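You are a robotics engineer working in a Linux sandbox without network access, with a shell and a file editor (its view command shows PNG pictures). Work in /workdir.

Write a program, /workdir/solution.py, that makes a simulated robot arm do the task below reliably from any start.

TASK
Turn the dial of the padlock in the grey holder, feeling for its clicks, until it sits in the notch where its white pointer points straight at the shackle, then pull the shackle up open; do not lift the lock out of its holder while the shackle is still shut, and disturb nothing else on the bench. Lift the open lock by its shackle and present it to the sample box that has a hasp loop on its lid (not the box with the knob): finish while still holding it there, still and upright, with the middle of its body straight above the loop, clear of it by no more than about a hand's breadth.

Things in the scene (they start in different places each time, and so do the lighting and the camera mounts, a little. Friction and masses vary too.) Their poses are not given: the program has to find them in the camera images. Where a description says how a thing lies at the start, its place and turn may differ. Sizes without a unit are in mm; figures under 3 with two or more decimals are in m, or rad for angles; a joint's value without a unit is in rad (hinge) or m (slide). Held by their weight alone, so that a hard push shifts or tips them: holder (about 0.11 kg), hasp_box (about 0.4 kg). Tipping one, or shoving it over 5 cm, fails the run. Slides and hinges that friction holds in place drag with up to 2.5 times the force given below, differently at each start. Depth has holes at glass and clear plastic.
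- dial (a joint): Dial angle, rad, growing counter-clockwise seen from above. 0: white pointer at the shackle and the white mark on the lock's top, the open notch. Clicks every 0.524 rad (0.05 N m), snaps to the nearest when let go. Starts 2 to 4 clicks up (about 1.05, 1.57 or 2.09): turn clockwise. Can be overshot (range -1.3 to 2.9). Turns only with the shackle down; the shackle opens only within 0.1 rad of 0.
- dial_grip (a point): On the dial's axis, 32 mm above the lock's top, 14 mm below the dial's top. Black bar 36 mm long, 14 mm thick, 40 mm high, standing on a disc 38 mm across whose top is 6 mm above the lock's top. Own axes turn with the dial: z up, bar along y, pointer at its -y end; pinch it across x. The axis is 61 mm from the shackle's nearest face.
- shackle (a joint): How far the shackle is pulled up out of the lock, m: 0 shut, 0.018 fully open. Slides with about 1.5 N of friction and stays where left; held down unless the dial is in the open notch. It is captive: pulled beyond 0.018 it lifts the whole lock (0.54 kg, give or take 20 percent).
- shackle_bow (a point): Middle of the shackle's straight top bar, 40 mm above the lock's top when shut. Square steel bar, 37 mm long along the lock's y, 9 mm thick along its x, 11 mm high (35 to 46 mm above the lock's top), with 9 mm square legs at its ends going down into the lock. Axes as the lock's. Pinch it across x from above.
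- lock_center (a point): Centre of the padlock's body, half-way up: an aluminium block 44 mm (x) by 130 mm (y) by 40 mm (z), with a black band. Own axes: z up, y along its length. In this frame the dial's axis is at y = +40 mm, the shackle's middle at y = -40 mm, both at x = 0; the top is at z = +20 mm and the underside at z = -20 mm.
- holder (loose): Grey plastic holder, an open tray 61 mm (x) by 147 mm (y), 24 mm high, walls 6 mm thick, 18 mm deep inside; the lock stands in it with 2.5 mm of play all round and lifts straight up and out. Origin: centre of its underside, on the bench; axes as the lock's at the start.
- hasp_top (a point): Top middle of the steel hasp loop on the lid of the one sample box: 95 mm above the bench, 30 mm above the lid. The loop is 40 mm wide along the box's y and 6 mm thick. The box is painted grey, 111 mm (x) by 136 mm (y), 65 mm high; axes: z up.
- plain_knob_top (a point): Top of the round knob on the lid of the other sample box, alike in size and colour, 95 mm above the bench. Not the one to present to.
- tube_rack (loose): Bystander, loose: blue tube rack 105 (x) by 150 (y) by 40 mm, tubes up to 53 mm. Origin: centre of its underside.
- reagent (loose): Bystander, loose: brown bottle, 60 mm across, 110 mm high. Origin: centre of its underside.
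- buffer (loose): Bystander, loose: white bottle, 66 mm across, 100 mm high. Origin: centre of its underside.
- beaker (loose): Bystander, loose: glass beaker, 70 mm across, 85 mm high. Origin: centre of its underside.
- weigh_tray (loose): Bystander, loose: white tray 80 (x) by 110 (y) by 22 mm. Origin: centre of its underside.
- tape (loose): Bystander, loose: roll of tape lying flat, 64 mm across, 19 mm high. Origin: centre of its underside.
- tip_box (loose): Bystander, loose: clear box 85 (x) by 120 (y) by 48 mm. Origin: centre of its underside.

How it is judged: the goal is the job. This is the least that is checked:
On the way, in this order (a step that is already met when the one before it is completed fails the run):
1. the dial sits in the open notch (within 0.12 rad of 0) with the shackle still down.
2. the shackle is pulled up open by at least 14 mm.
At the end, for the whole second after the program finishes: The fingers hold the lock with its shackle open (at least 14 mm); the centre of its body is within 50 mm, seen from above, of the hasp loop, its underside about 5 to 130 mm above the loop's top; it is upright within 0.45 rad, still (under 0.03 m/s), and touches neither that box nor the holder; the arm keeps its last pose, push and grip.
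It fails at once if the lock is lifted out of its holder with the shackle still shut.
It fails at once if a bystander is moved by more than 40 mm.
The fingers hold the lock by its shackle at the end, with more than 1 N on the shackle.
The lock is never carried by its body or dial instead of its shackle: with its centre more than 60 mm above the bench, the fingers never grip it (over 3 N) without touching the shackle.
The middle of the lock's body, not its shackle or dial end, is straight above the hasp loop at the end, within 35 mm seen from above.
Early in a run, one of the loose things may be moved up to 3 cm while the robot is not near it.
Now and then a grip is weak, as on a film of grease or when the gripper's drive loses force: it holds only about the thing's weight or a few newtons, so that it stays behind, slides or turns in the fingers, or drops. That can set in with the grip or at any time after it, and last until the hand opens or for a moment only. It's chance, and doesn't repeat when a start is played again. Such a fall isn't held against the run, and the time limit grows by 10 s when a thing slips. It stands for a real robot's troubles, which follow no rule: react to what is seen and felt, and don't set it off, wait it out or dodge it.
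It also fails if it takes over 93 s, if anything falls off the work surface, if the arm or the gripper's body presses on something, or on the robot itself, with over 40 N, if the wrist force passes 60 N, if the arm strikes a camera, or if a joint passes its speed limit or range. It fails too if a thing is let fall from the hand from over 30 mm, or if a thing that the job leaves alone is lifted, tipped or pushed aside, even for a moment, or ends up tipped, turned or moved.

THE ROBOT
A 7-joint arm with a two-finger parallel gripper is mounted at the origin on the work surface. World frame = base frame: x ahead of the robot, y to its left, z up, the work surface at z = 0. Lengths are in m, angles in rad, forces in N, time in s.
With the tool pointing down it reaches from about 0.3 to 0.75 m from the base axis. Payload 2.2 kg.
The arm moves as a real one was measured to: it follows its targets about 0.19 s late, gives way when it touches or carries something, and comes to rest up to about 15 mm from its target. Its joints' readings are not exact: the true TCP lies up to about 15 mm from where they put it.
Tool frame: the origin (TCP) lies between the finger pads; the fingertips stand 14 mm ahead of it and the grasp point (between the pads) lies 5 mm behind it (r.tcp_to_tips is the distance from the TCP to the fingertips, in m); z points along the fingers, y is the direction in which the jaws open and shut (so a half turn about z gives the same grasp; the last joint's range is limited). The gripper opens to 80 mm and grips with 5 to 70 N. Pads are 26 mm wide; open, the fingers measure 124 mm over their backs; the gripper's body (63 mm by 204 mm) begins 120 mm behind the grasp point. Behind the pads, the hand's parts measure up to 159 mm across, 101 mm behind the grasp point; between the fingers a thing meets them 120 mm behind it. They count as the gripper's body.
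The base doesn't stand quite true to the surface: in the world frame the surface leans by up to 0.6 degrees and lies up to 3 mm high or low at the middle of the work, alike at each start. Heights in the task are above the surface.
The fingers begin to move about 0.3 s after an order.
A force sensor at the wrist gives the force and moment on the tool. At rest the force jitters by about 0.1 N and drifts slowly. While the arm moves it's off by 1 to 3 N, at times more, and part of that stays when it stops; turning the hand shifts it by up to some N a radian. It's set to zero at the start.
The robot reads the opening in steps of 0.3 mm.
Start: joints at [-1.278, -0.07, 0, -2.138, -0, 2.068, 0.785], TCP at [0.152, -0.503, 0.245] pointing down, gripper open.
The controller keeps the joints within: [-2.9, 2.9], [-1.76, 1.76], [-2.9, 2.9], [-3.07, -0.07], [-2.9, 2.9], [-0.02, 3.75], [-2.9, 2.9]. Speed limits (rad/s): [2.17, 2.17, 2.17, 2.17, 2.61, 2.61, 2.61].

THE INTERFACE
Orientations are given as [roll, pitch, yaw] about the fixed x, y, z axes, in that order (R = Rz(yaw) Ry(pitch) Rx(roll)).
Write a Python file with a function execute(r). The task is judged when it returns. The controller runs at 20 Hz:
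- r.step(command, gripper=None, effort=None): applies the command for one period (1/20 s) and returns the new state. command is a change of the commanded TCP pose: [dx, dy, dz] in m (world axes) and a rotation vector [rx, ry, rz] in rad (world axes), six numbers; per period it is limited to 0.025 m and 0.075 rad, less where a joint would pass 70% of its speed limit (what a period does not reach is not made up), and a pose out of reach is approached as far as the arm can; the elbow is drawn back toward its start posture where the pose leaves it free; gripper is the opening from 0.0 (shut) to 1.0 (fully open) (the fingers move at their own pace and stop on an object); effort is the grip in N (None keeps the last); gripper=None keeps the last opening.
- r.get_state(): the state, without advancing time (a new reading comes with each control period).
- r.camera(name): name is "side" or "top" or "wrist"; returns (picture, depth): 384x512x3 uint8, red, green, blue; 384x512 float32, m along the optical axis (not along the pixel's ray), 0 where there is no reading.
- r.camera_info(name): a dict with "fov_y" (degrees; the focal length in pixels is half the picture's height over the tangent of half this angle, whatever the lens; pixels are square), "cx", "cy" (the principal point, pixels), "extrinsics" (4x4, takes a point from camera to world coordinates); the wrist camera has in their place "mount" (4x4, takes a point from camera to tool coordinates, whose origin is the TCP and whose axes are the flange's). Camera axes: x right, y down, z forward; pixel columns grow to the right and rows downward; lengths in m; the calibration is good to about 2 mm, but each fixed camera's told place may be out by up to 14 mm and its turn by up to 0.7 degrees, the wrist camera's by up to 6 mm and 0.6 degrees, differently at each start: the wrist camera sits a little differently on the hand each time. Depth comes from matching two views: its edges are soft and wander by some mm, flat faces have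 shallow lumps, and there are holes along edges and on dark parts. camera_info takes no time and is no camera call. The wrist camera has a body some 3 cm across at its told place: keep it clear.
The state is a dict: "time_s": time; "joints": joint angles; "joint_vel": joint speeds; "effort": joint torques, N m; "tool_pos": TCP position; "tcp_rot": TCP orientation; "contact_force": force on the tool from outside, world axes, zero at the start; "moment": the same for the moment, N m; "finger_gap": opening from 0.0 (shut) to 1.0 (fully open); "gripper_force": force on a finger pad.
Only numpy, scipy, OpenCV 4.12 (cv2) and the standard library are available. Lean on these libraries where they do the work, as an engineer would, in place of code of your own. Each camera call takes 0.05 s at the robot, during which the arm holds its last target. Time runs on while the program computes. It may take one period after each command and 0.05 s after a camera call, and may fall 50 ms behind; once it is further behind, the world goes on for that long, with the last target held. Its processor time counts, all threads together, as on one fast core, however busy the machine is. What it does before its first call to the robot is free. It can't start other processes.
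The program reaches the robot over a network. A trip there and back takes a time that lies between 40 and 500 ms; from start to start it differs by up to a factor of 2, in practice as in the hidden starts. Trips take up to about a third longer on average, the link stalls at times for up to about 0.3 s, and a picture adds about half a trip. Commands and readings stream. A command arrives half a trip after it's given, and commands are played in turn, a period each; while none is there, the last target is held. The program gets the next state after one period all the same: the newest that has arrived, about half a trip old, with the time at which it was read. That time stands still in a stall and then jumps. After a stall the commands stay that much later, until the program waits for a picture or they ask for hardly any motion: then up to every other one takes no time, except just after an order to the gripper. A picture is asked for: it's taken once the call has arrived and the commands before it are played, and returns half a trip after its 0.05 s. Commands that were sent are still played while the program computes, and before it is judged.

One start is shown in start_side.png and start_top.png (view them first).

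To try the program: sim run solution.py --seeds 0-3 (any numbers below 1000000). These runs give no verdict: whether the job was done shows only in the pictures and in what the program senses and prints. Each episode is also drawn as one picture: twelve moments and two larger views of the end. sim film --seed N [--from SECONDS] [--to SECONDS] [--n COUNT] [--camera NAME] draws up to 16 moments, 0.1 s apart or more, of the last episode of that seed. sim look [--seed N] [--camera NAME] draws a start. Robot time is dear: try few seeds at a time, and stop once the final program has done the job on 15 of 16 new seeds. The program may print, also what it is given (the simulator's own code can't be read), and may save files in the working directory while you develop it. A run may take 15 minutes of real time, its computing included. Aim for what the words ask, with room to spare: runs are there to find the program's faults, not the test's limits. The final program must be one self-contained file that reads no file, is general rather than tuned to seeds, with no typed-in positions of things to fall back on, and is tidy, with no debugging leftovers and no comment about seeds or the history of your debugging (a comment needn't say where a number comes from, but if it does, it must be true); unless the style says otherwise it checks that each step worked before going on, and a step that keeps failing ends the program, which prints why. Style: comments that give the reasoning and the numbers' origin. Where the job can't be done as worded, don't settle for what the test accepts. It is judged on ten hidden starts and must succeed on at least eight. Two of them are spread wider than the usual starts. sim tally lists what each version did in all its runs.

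View /workdir/start_side.png

View /workdir/start_top.png

```bash
cd /workdir; ls -la; sim --help; sim run --help; sim look --help; sim film --help; nproc; python3 -c "import numpy, scipy, cv2; print(numpy.__version__, scipy.__version__, cv2.__version__)"
```

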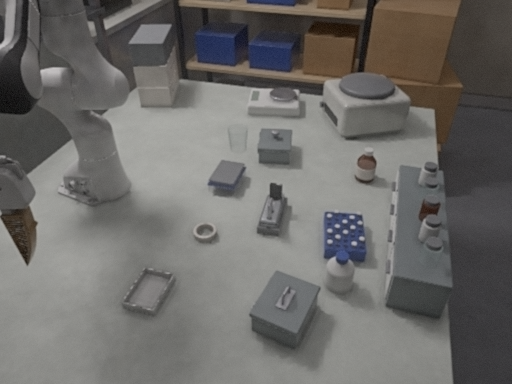

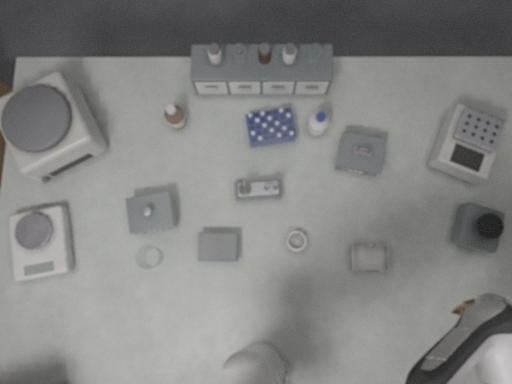

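```text
total 480
drwxr-xr-x  3 agent agent   4096 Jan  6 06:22 .
drwxr-xr-x 23 root  root    4096 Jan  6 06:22 ..
drwxr-xr-x  2 agent agent   4096 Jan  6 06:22 pics
-rw-r--r--  1 agent agent 243279 Jan  1  1970 start_side.png
-rw-r--r--  1 agent agent 231361 Jan  1  1970 start_top.png
usage: sim [-h] {run,look,film,tally} ...

positional arguments:
  {run,look,film,tally}

options:
  -h, --help            show this help message and exit
usage: sim run [-h] [--seeds SEEDS] [--film] program

positional arguments:
  program

options:
  -h, --help     show this help message and exit
  --seeds SEEDS
  --film
usage: sim look [-h] [--seed SEED] [--camera CAMERA]

options:
  -h, --help       show this help message and exit
  --seed SEED
  --camera CAMERA
usage: sim film [-h] [--seed SEED] [--from START] [--to STOP] [--n N]
                [--camera CAMERA]

options:
  -h, --help       show this help message and exit
  --seed SEED
  --from START
  --to STOP
  --n N
  --camera CAMERA
4
2.3.5 1.16.1 4.12.0
```

```bash
cd /workdir; for s in 1 2 3 4 5 6; do sim look --seed $s --camera top; done; sim look --seed 1 --camera wrist; sim look --seed 1 --camera side; sim tally; ls pics
```

```text
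picture: /workdir/pics/look_1.png
picture: /workdir/pics/look_2.png
picture: /workdir/pics/look_3.png
picture: /workdir/pics/look_4.png
picture: /workdir/pics/look_5.png
picture: /workdir/pics/look_6.png
picture: /workdir/pics/look_7.png
picture: /workdir/pics/look_8.png
no runs yet
look_1.png
look_2.png
look_3.png
look_4.png
look_5.png
look_6.png
look_7.png
look_8.png
```

```bash
cd /workdir; python3 -c "
import cv2,numpy as np
ims=[cv2.imread(f'pics/look_{i}.png') for i in range(1,9)]
print([i.shape for i in ims])
cv2.imwrite('m.png',np.vstack([np.hstack(ims[:3]),np.hstack(ims[3:6]),np.hstack(ims[6:]+[ims[0]*0])]))"
```

View /workdir/m.png

```text
[(384, 512, 3), (384, 512, 3), (384, 512, 3), (384, 512, 3), (384, 512, 3), (384, 512, 3), (384, 512, 3), (384, 512, 3)]
```

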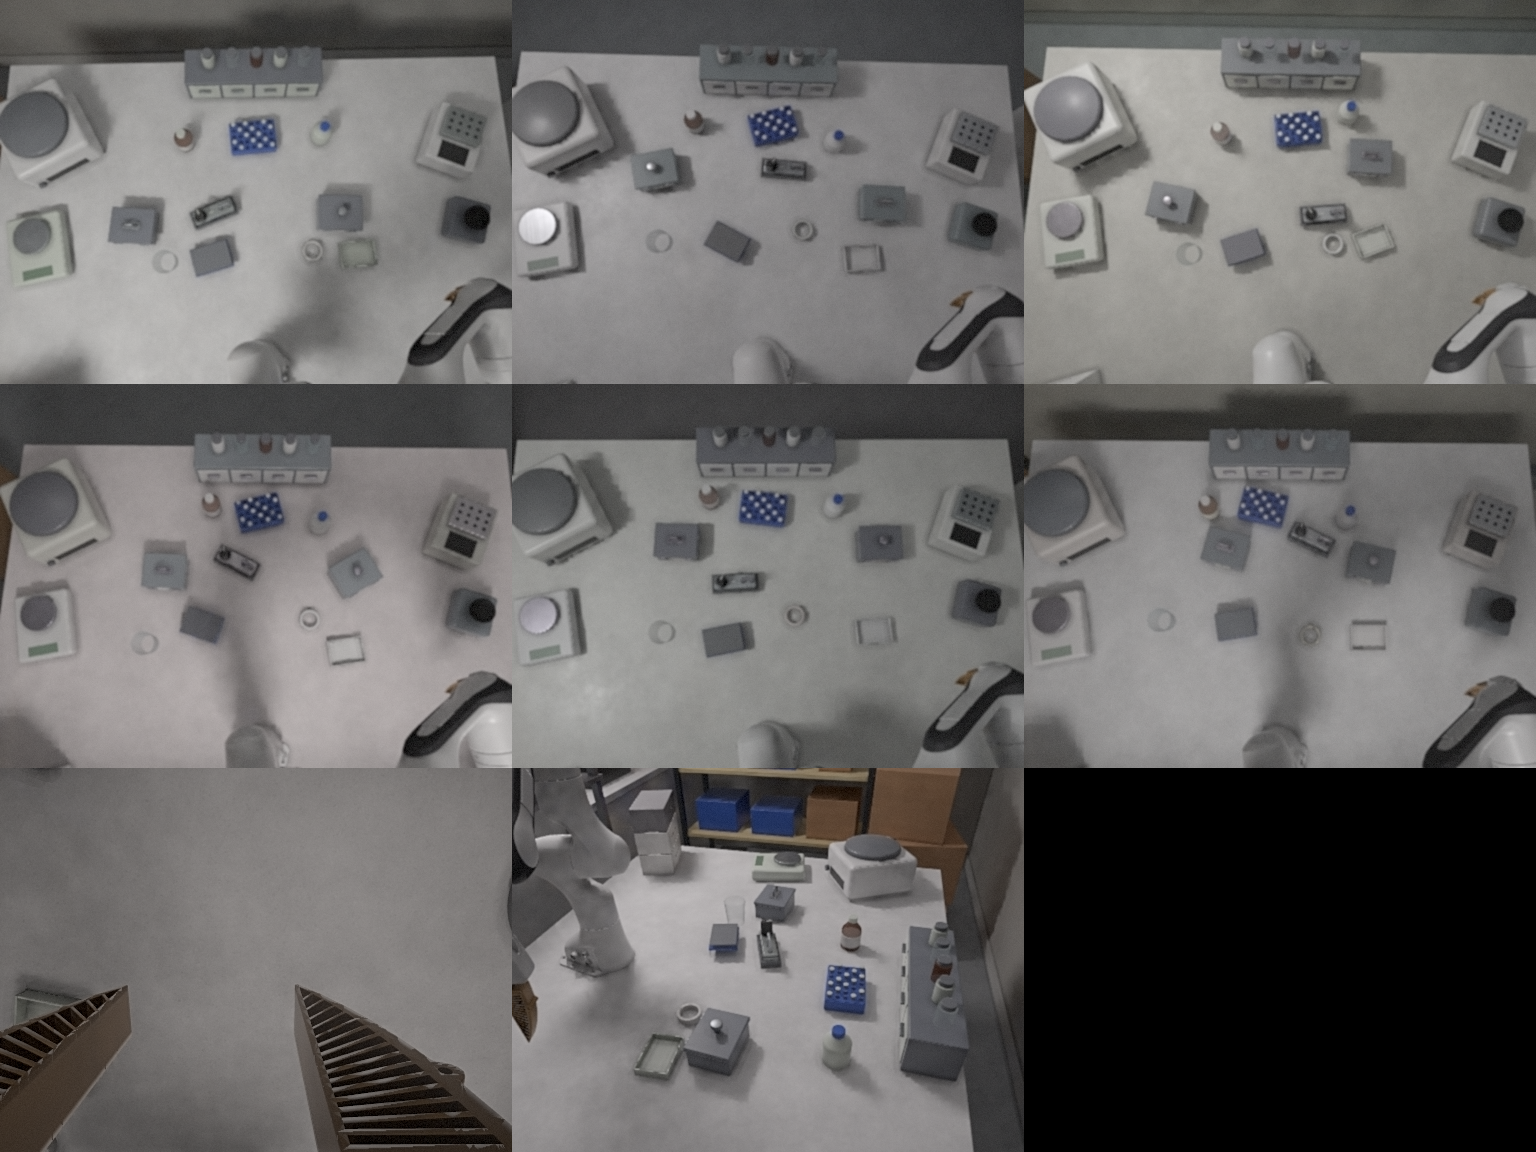

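```bash
cd /workdir; mkdir -p data; cat > grab.py <<'E'
import numpy as np, pickle, time, os
def execute(r):
    d={'s':r.get_state(),'tips':r.tcp_to_tips}
    for c in ('top','side','wrist'):
        d[c]=(r.camera(c),r.camera_info(c))
        d[c+'2']=r.camera(c)
        print(c,r.get_state()['time_s'])
    n=len(os.listdir('/workdir/data'))
    pickle.dump(d,open('/workdir/data/g%d_%d.pkl'%(n,int(time.time()*1000)%100000),'wb'))
    np.set_printoptions(precision=4,suppress=True)
    print(d['s'],d['tips'],dir(r))
    for c in ('top','side','wrist'): print(d[c][1])
E
sim run grab.py --seeds 0-5 | head -120; ls data
```

```text
seed 0: ran (2.58 s)
  peaks (forces smoothed over 0.04 s; joint_speed as a share of its limit): {'wrist_N': 0.05, 'joint_speed': 0.0}
  printed:
    top 0.3833
    side 0.8083
    wrist 1.225
    {'time_s': 0.0, 'joints': array([-1.278 , -0.0705,  0.0001, -2.1405, -0.    ,  2.0675,  0.7851]), 'joint_vel': array([-0.0013,  0.0004, -0.001 ,  0.0003,  0.0004,  0.0024,  0.0005]), 'effort': array([  0.0668, -28.1341,   0.0694,  22.8905,   0.5654,   2.459 ,
             0.1074]), 'tool_pos': array([ 0.1512, -0.5016,  0.2441]), 'tcp_rot': array([ 3.1416,  0.0025, -1.278 ]), 'contact_force': array([0., 0., 0.]), 'moment': array([-0.002 , -0.0013, -0.003 ]), 'gripper_force': 0.0, 'finger_gap': 0.9994285714285713} 0.014 ['IKError', '__class__', '__delattr__', '__dict__', '__dir__', '__doc__', '__eq__', '__format__', '__ge__', '__getattribute__', '__getstate__', '__gt__', '__hash__', '__init__', '__init_subclass__', '__le__', '__lt__', '__module__', '__ne__', '__new__', '__reduce__', '__reduce_ex__', '__repr__', '__setattr__', '__sizeof__', '__str__', '__subclasshook__', '__weakref__', 'camera', 'camera_info', 'get_state', 'step', 'tcp_to_tips']
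    {'fov_y': 53.290778471041776, 'cx': 255.7927076922708, 'cy': 195.85924002847025, 'extrinsics': array([[-0.013 , -0.9856,  0.1685,  0.3114],
           [-0.9999,  0.0116, -0.0091,  0.0042],
           [ 0.007 , -0.1686, -0.9857,  1.2105],
           [ 0.    ,  0.    ,  0.    ,  1.    ]])}
    {'fov_y': 48.84018917607342, 'cx': 256.0527915803714, 'cy': 189.13339143567848, 'extrinsics': array([[ 0.9601,  0.1677, -0.2238,  0.7521],
           [ 0.2797, -0.5762,  0.768 , -0.8755],
           [-0.0002, -0.8   , -0.6001,  0.7645],
           [ 0.    ,  0.    ,  0.    ,  1.    ]])}
    {'fov_y': 51.376505483548286, 'cx': 260.33460229765205, 'cy': 188.62711417870193, 'mount': array([[-0.0005, -0.9739, -0.2272,  0.0658],
           [ 1.    , -0.0004, -0.0005,  0.0193],
           [ 0.0004, -0.2272,  0.9739, -0.1712],
           [ 0.    ,  0.    ,  0.    ,  1.    ]])}
seed 1: ran (2.79 s)
  peaks (forces smoothed over 0.04 s; joint_speed as a share of its limit): {'wrist_N': 0.05, 'joint_speed': 0.0}
  printed:
    top 0.425
    side 0.9167
    wrist 1.425
    {'time_s': 0.0, 'joints': array([-1.278 , -0.0705,  0.    , -2.1406,  0.    ,  2.0676,  0.785 ]), 'joint_vel': array([-0.0011,  0.0009,  0.0014,  0.0014,  0.0006,  0.0014,  0.0008]), 'effort': array([  0.0739, -28.081 ,   0.0949,  22.9536,   0.6127,   2.4794,
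             0.1066]), 'tool_pos': array([ 0.1512, -0.5016,  0.2441]), 'tcp_rot': array([-3.1416,  0.0025, -1.278 ]), 'contact_force': array([0., 0., 0.]), 'moment': array([ 0.003 , -0.0068,  0.002 ]), 'gripper_force': 0.0, 'finger_gap': 0.9994285714285713} 0.014 ['IKError', '__class__', '__delattr__', '__dict__', '__dir__', '__doc__', '__eq__', '__format__', '__ge__', '__getattribute__', '__getstate__', '__gt__', '__hash__', '__init__', '__init_subclass__', '__le__', '__lt__', '__module__', '__ne__', '__new__', '__reduce__', '__reduce_ex__', '__repr__', '__setattr__', '__sizeof__', '__str__', '__subclasshook__', '__weakref__', 'camera', 'camera_info', 'get_state', 'step', 'tcp_to_tips']
    {'fov_y': 53.290778471041776, 'cx': 255.7927076922708, 'cy': 195.85924002847025, 'extrinsics': array([[-0.0196, -0.9839,  0.1776,  0.284 ],
           [-0.9998,  0.02  ,  0.0003,  0.0179],
           [-0.0038, -0.1776, -0.9841,  1.2252],
           [ 0.    ,  0.    ,  0.    ,  1.    ]])}
    {'fov_y': 48.84018917607342, 'cx': 256.0527915803714, 'cy': 189.13339143567848, 'extrinsics': array([[ 0.9664,  0.1344, -0.219 ,  0.7519],
           [ 0.2553, -0.6   ,  0.7582, -0.862 ],
           [-0.0295, -0.7886, -0.6142,  0.7798],
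           [ 0.    ,  0.    ,  0.    ,  1.    ]])}
    {'fov_y': 51.376505483548286, 'cx': 260.33460229765205, 'cy': 188.62711417870193, 'mount': array([[-0.0005, -0.9739, -0.2272,  0.0658],
           [ 1.    , -0.0004, -0.0005,  0.0193],
           [ 0.0004, -0.2272,  0.9739, -0.1712],
           [ 0.    ,  0.    ,  0.    ,  1.    ]])}
seed 2: ran (2.48 s)
  peaks (forces smoothed over 0.04 s; joint_speed as a share of its limit): {'wrist_N': 0.05, 'joint_speed': 0.0}
  printed:
    top 0.35
    side 0.725
    wrist 1.125
    {'time_s': 0.0, 'joints': array([-1.2779, -0.0705,  0.    , -2.1405, -0.    ,  2.0676,  0.785 ]), 'joint_vel': array([ 0.0007,  0.0014,  0.0008, -0.0006,  0.0004,  0.0008,  0.0005]), 'effort': array([  0.0658, -28.1297,   0.0156,  22.8899,   0.5799,   2.4626,
             0.05  ]), 'tool_pos': array([ 0.1513, -0.5016,  0.2441]), 'tcp_rot': array([ 3.1416,  0.0025, -1.2779]), 'contact_force': array([0., 0., 0.]), 'moment': array([ 0.0007,  0.0039, -0.0021]), 'gripper_force': 0.0, 'finger_gap': 0.9994285714285713} 0.014 ['IKError', '__class__', '__delattr__', '__dict__', '__dir__', '__doc__', '__eq__', '__format__', '__ge__', '__getattribute__', '__getstate__', '__gt__', '__hash__', '__init__', '__init_subclass__', '__le__', '__lt__', '__module__', '__ne__', '__new__', '__reduce__', '__reduce_ex__', '__repr__', '__setattr__', '__sizeof__', '__str__', '__subclasshook__', '__weakref__', 'camera', 'camera_info', 'get_state', 'step', 'tcp_to_tips']
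    {'fov_y': 53.290778471041776, 'cx': 255.7927076922708, 'cy': 195.85924002847025, 'extrinsics': array([[ 0.0132, -0.9842,  0.1763,  0.3025],
           [-0.9994, -0.0185, -0.0285,  0.0311],
           [ 0.0313, -0.1758, -0.9839,  1.2393],
           [ 0.    ,  0.    ,  0.    ,  1.    ]])}
    {'fov_y': 48.84018917607342, 'cx': 256.0527915803714, 'cy': 189.13339143567848, 'extrinsics': array([[ 0.9615,  0.1844, -0.2039,  0.7504],
           [ 0.2746, -0.6083,  0.7447, -0.853 ],
           [ 0.0133, -0.772 , -0.6355,  0.8029],
           [ 0.    ,  0.    ,  0.    ,  1.    ]])}
    {'fov_y': 51.376505483548286, 'cx': 260.33460229765205, 'cy': 188.62711417870193, 'mount': array([[-0.0005, -0.9739, -0.2272,  0.0658],
           [ 1.    , -0.0004, -0.0005,  0.0193],
           [ 0.0004, -0.2272,  0.9739, -0.1712],
           [ 0.    ,  0.    ,  0.    ,  1.    ]])}
seed 3: ran (3.08 s)
  peaks (forces smoothed over 0.04 s; joint_speed as a share of its limit): {'wrist_N': 0.05, 'joint_speed': 0.0}
  printed:
    top 0.5
    side 1.1083
    wrist 1.7083
    {'time_s': 0.0, 'joints': array([-1.278 , -0.0705, -0.    , -2.1406,  0.0001,  2.0675,  0.785 ]), 'joint_vel': array([ 0.0001,  0.0016, -0.0002, -0.0003, -0.0002, -0.0003,  0.0003]), 'effort': array([  0.1197, -28.1071,   0.0433,  22.8414,   0.5786,   2.4934,
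             0.1177]), 'tool_pos': array([ 0.1512, -0.5016,  0.2441]), 'tcp_rot': array([-3.1415,  0.0025, -1.278 ]), 'contact_force': array([0., 0., 0.]), 'moment': array([-0.002 , -0.0028, -0.0042]), 'gripper_force': 0.0, 'finger_gap': 0.9994285714285713} 0.014 ['IKError', '__class__', '__delattr__', '__dict__', '__dir__', '__doc__', '__eq__', '__format__', '__ge__', '__getattribute__', '__getstate__', '__gt__', '__hash__', '__init__', '__init_subclass__', '__le__', '__lt__', '__module__', '__ne__', '__new__', '__reduce__', '__reduce_ex__', '__repr__', '__setattr__', '__sizeof__', '__str__', '__subclasshook__', '__weakref__', 'camera', 'camera_info', 'get_state', 'step', 'tcp_to_tips']
    {'fov_y': 53.290778471041776, 'cx': 255.7927076922708, 'cy': 195.85924002847025, 'extrinsics': array([[ 0.0235, -0.9895,  0.1428,  0.3146],
           [-0.9997, -0.0237,  0.    ,  0.0148],
           [ 0.0034, -0.1428, -0.9897,  1.2386],
           [ 0.    ,  0.    ,  0.    ,  1.    ]])}
    {'fov_y': 48.84018917607342, 'cx': 256.0527915803714, 'cy': 189.13339143567848, 'extrinsics': array([[ 0.9613,  0.1724, -0.2148,  0.7314],
           [ 0.2754, -0.5924,  0.7571, -0.844 ],
           [ 0.0032, -0.787 , -0.6169,  0.7688],
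           [ 0.    ,  0.    ,  0.    ,  1.    ]])}
    {'fov_y': 51.376505483548286, 'cx': 260.33460229765205, 'cy': 188.62711417870193, 'mount': array([[-0.0005, -0.9739, -0.2272,  0.0658],
           [ 1.    , -0.0004, -0.0005,  0.0193],
           [ 0.0004, -0.2272,  0.9739, -0.1712],
           [ 0.    ,  0.    ,  0.    ,  1.    ]])}
seed 4: ran (2.93 s)
  peaks (forces smoothed over 0.04 s; joint_speed as a share of its limit): {'wrist_N': 0.05, 'joint_speed': 0.0}
  printed:
    top 0.4583
    side 0.9917
    wrist 1.5667
    {'time_s': 0.0, 'joints': array([-1.278 , -0.0705,  0.    , -2.1405,  0.    ,  2.0675,  0.7849]), 'joint_vel': array([-0.0004,  0.0004, -0.0006,  0.0006,  0.0003,  0.0002,  0.0003]), 'effort': array([  0.0849, -28.1727,   0.0239,  22.8996,   0.5544,   2.5325,
             0.0372]), 'tool_pos': array([ 0.1512, -0.5016,  0.2441]), 'tcp_rot': array([-3.1416,  0.0025, -1.2779]), 'contact_force': array([0., 0., 0.]), 'moment': array([ 0.0078, -0.0056,  0.0084]), 'gripper_force': 0.0, 'finger_gap': 0.9994285714285713} 0.014 ['IKError', '__class__', '__delattr__', '__dict__', '__dir__', '__doc__', '__eq__', '__format__', '__ge__', '__getattribute__', '__getstate__', '__gt__', '__hash__', '__init__', '__init_subclass__', '__le__', '__lt__', '__module__', '__ne__', '__new__', '__reduce__', '__reduce_ex__', '__repr__', '__setattr__', '__sizeof__', '__str__', '__subclasshook__', '__weakref__', 'camera', 'camera_info', 'get_state', 'step', 'tcp_to_tips']
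    {'fov_y': 53.290778471041776, 'cx': 255.7927076922708, 'cy': 195.85924002847025, 'extrinsics': array([[ 0.0065, -0.9839,  0.1786,  0.2867],
           [-0.9999, -0.0048,  0.01  ,  0.0037],
           [-0.009 , -0.1786, -0.9839,  1.2251],
           [ 0.    ,  0.    ,  0.    ,  1.    ]])}
    {'fov_y': 48.84018917607342, 'cx': 256.0527915803714, 'cy': 189.13339143567848, 'extrinsics': array([[ 0.9482,  0.1881, -0.2561,  0.7672],
           [ 0.3177, -0.5737,  0.7549, -0.8918],
           [-0.0049, -0.7972, -0.6037,  0.7947],
           [ 0.    ,  0.    ,  0.    ,  1.    ]])}
    {'fov_y': 51.376505483548286, 'cx': 260.33460229765205, 'cy': 188.62711417870193, 'mount': array([[-0.0005, -0.9739, -0.2272,  0.0658],
           [ 1.    , -0.0004, -0.0005,  0.0193],
           [ 0.0004, -0.2272,  0.9739, -0.1712],
           [ 0.    ,  0.    ,  0.    ,  1.    ]])}
seed 5: ran (2.57 s)
  peaks (forces smoothed over 0.04 s; joint_speed as a share of its limit): {'wrist_N': 0.05, 'joint_speed': 0.0}
  printed:
    top 0.3583
    side 0.8
    wrist 1.2167
    {'time_s': 0.0, 'joints': array([-1.278 , -0.0705,  0.    , -2.1406,  0.    ,  2.0675,  0.7849]), 'joint_vel': array([-0.0007, -0.0002,  0.0004,  0.0003,  0.0004, -0.0011, -0.0004]), 'effort': array([  0.107 , -28.1856,   0.0725,  22.817 ,   0.5449,   2.4495,
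             0.1291]), 'tool_pos': array([ 0.1512, -0.5016,  0.2441]), 'tcp_rot': array([-3.1416,  0.0026, -1.2779]), 'contact_force': array([0., 0., 0.]), 'moment': array([-0.0007,  0.0018,  0.0028]), 'gripper_force': 0.0, 'finger_gap': 0.9994285714285713} 0.014 ['IKError', '__class__', '__delattr__', '__dict__', '__dir__', '__doc__', '__eq__', '__format__', '__ge__', '__getattribute__', '__getstate__', '__gt__', '__hash__', '__init__', '__init_subclass__', '__le__', '__lt__', '__module__', '__ne__', '__new__', '__reduce__', '__reduce_ex__', '__repr__', '__setattr__', '__sizeof__', '__str__', '__subclasshook__', '__weakref__', 'camera', 'camera_info', 'get_state', 'step', 'tcp_to_tips']
    {'fov_y': 53.290778471041776, 'cx': 255.7927076922708, 'cy': 195.85924002847025, 'extrinsics': array([[-0.0214, -0.9859,  0.1661,  0.2981],
           [-0.9995,  0.0174, -0.0257,  0.0271],
           [ 0.0225, -0.1666, -0.9858,  1.215 ],
           [ 0.    ,  0.    ,  0.    ,  1.    ]])}
    {'fov_y': 48.84018917607342, 'cx': 256.0527915803714, 'cy': 189.13339143567848, 'extrinsics': array([[ 0.9662,  0.1388, -0.2172,  0.7305],
           [ 0.2569, -0.5868,  0.7679, -0.866 ],
           [-0.0208, -0.7978, -0.6026,  0.7898],
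           [ 0.    ,  0.    ,  0.    ,  1.    ]])}
    {'fov_y': 51.376505483548286, 'cx': 260.33460229765205, 'cy': 188.62711417870193, 'mount': array([[-0.0005, -0.9739, -0.2272,  0.0658],
           [ 1.    , -0.0004, -0.0005,  0.0193],
           [ 0.0004, -0.2272,  0.9739, -0.1712],
           [ 0.    ,  0.    ,  0.    ,  1.    ]])}
g0_99447.pkl
g1_99896.pkl
g2_158.pkl
g3_684.pkl
g4_6503.pkl
g5_7891.pkl
```

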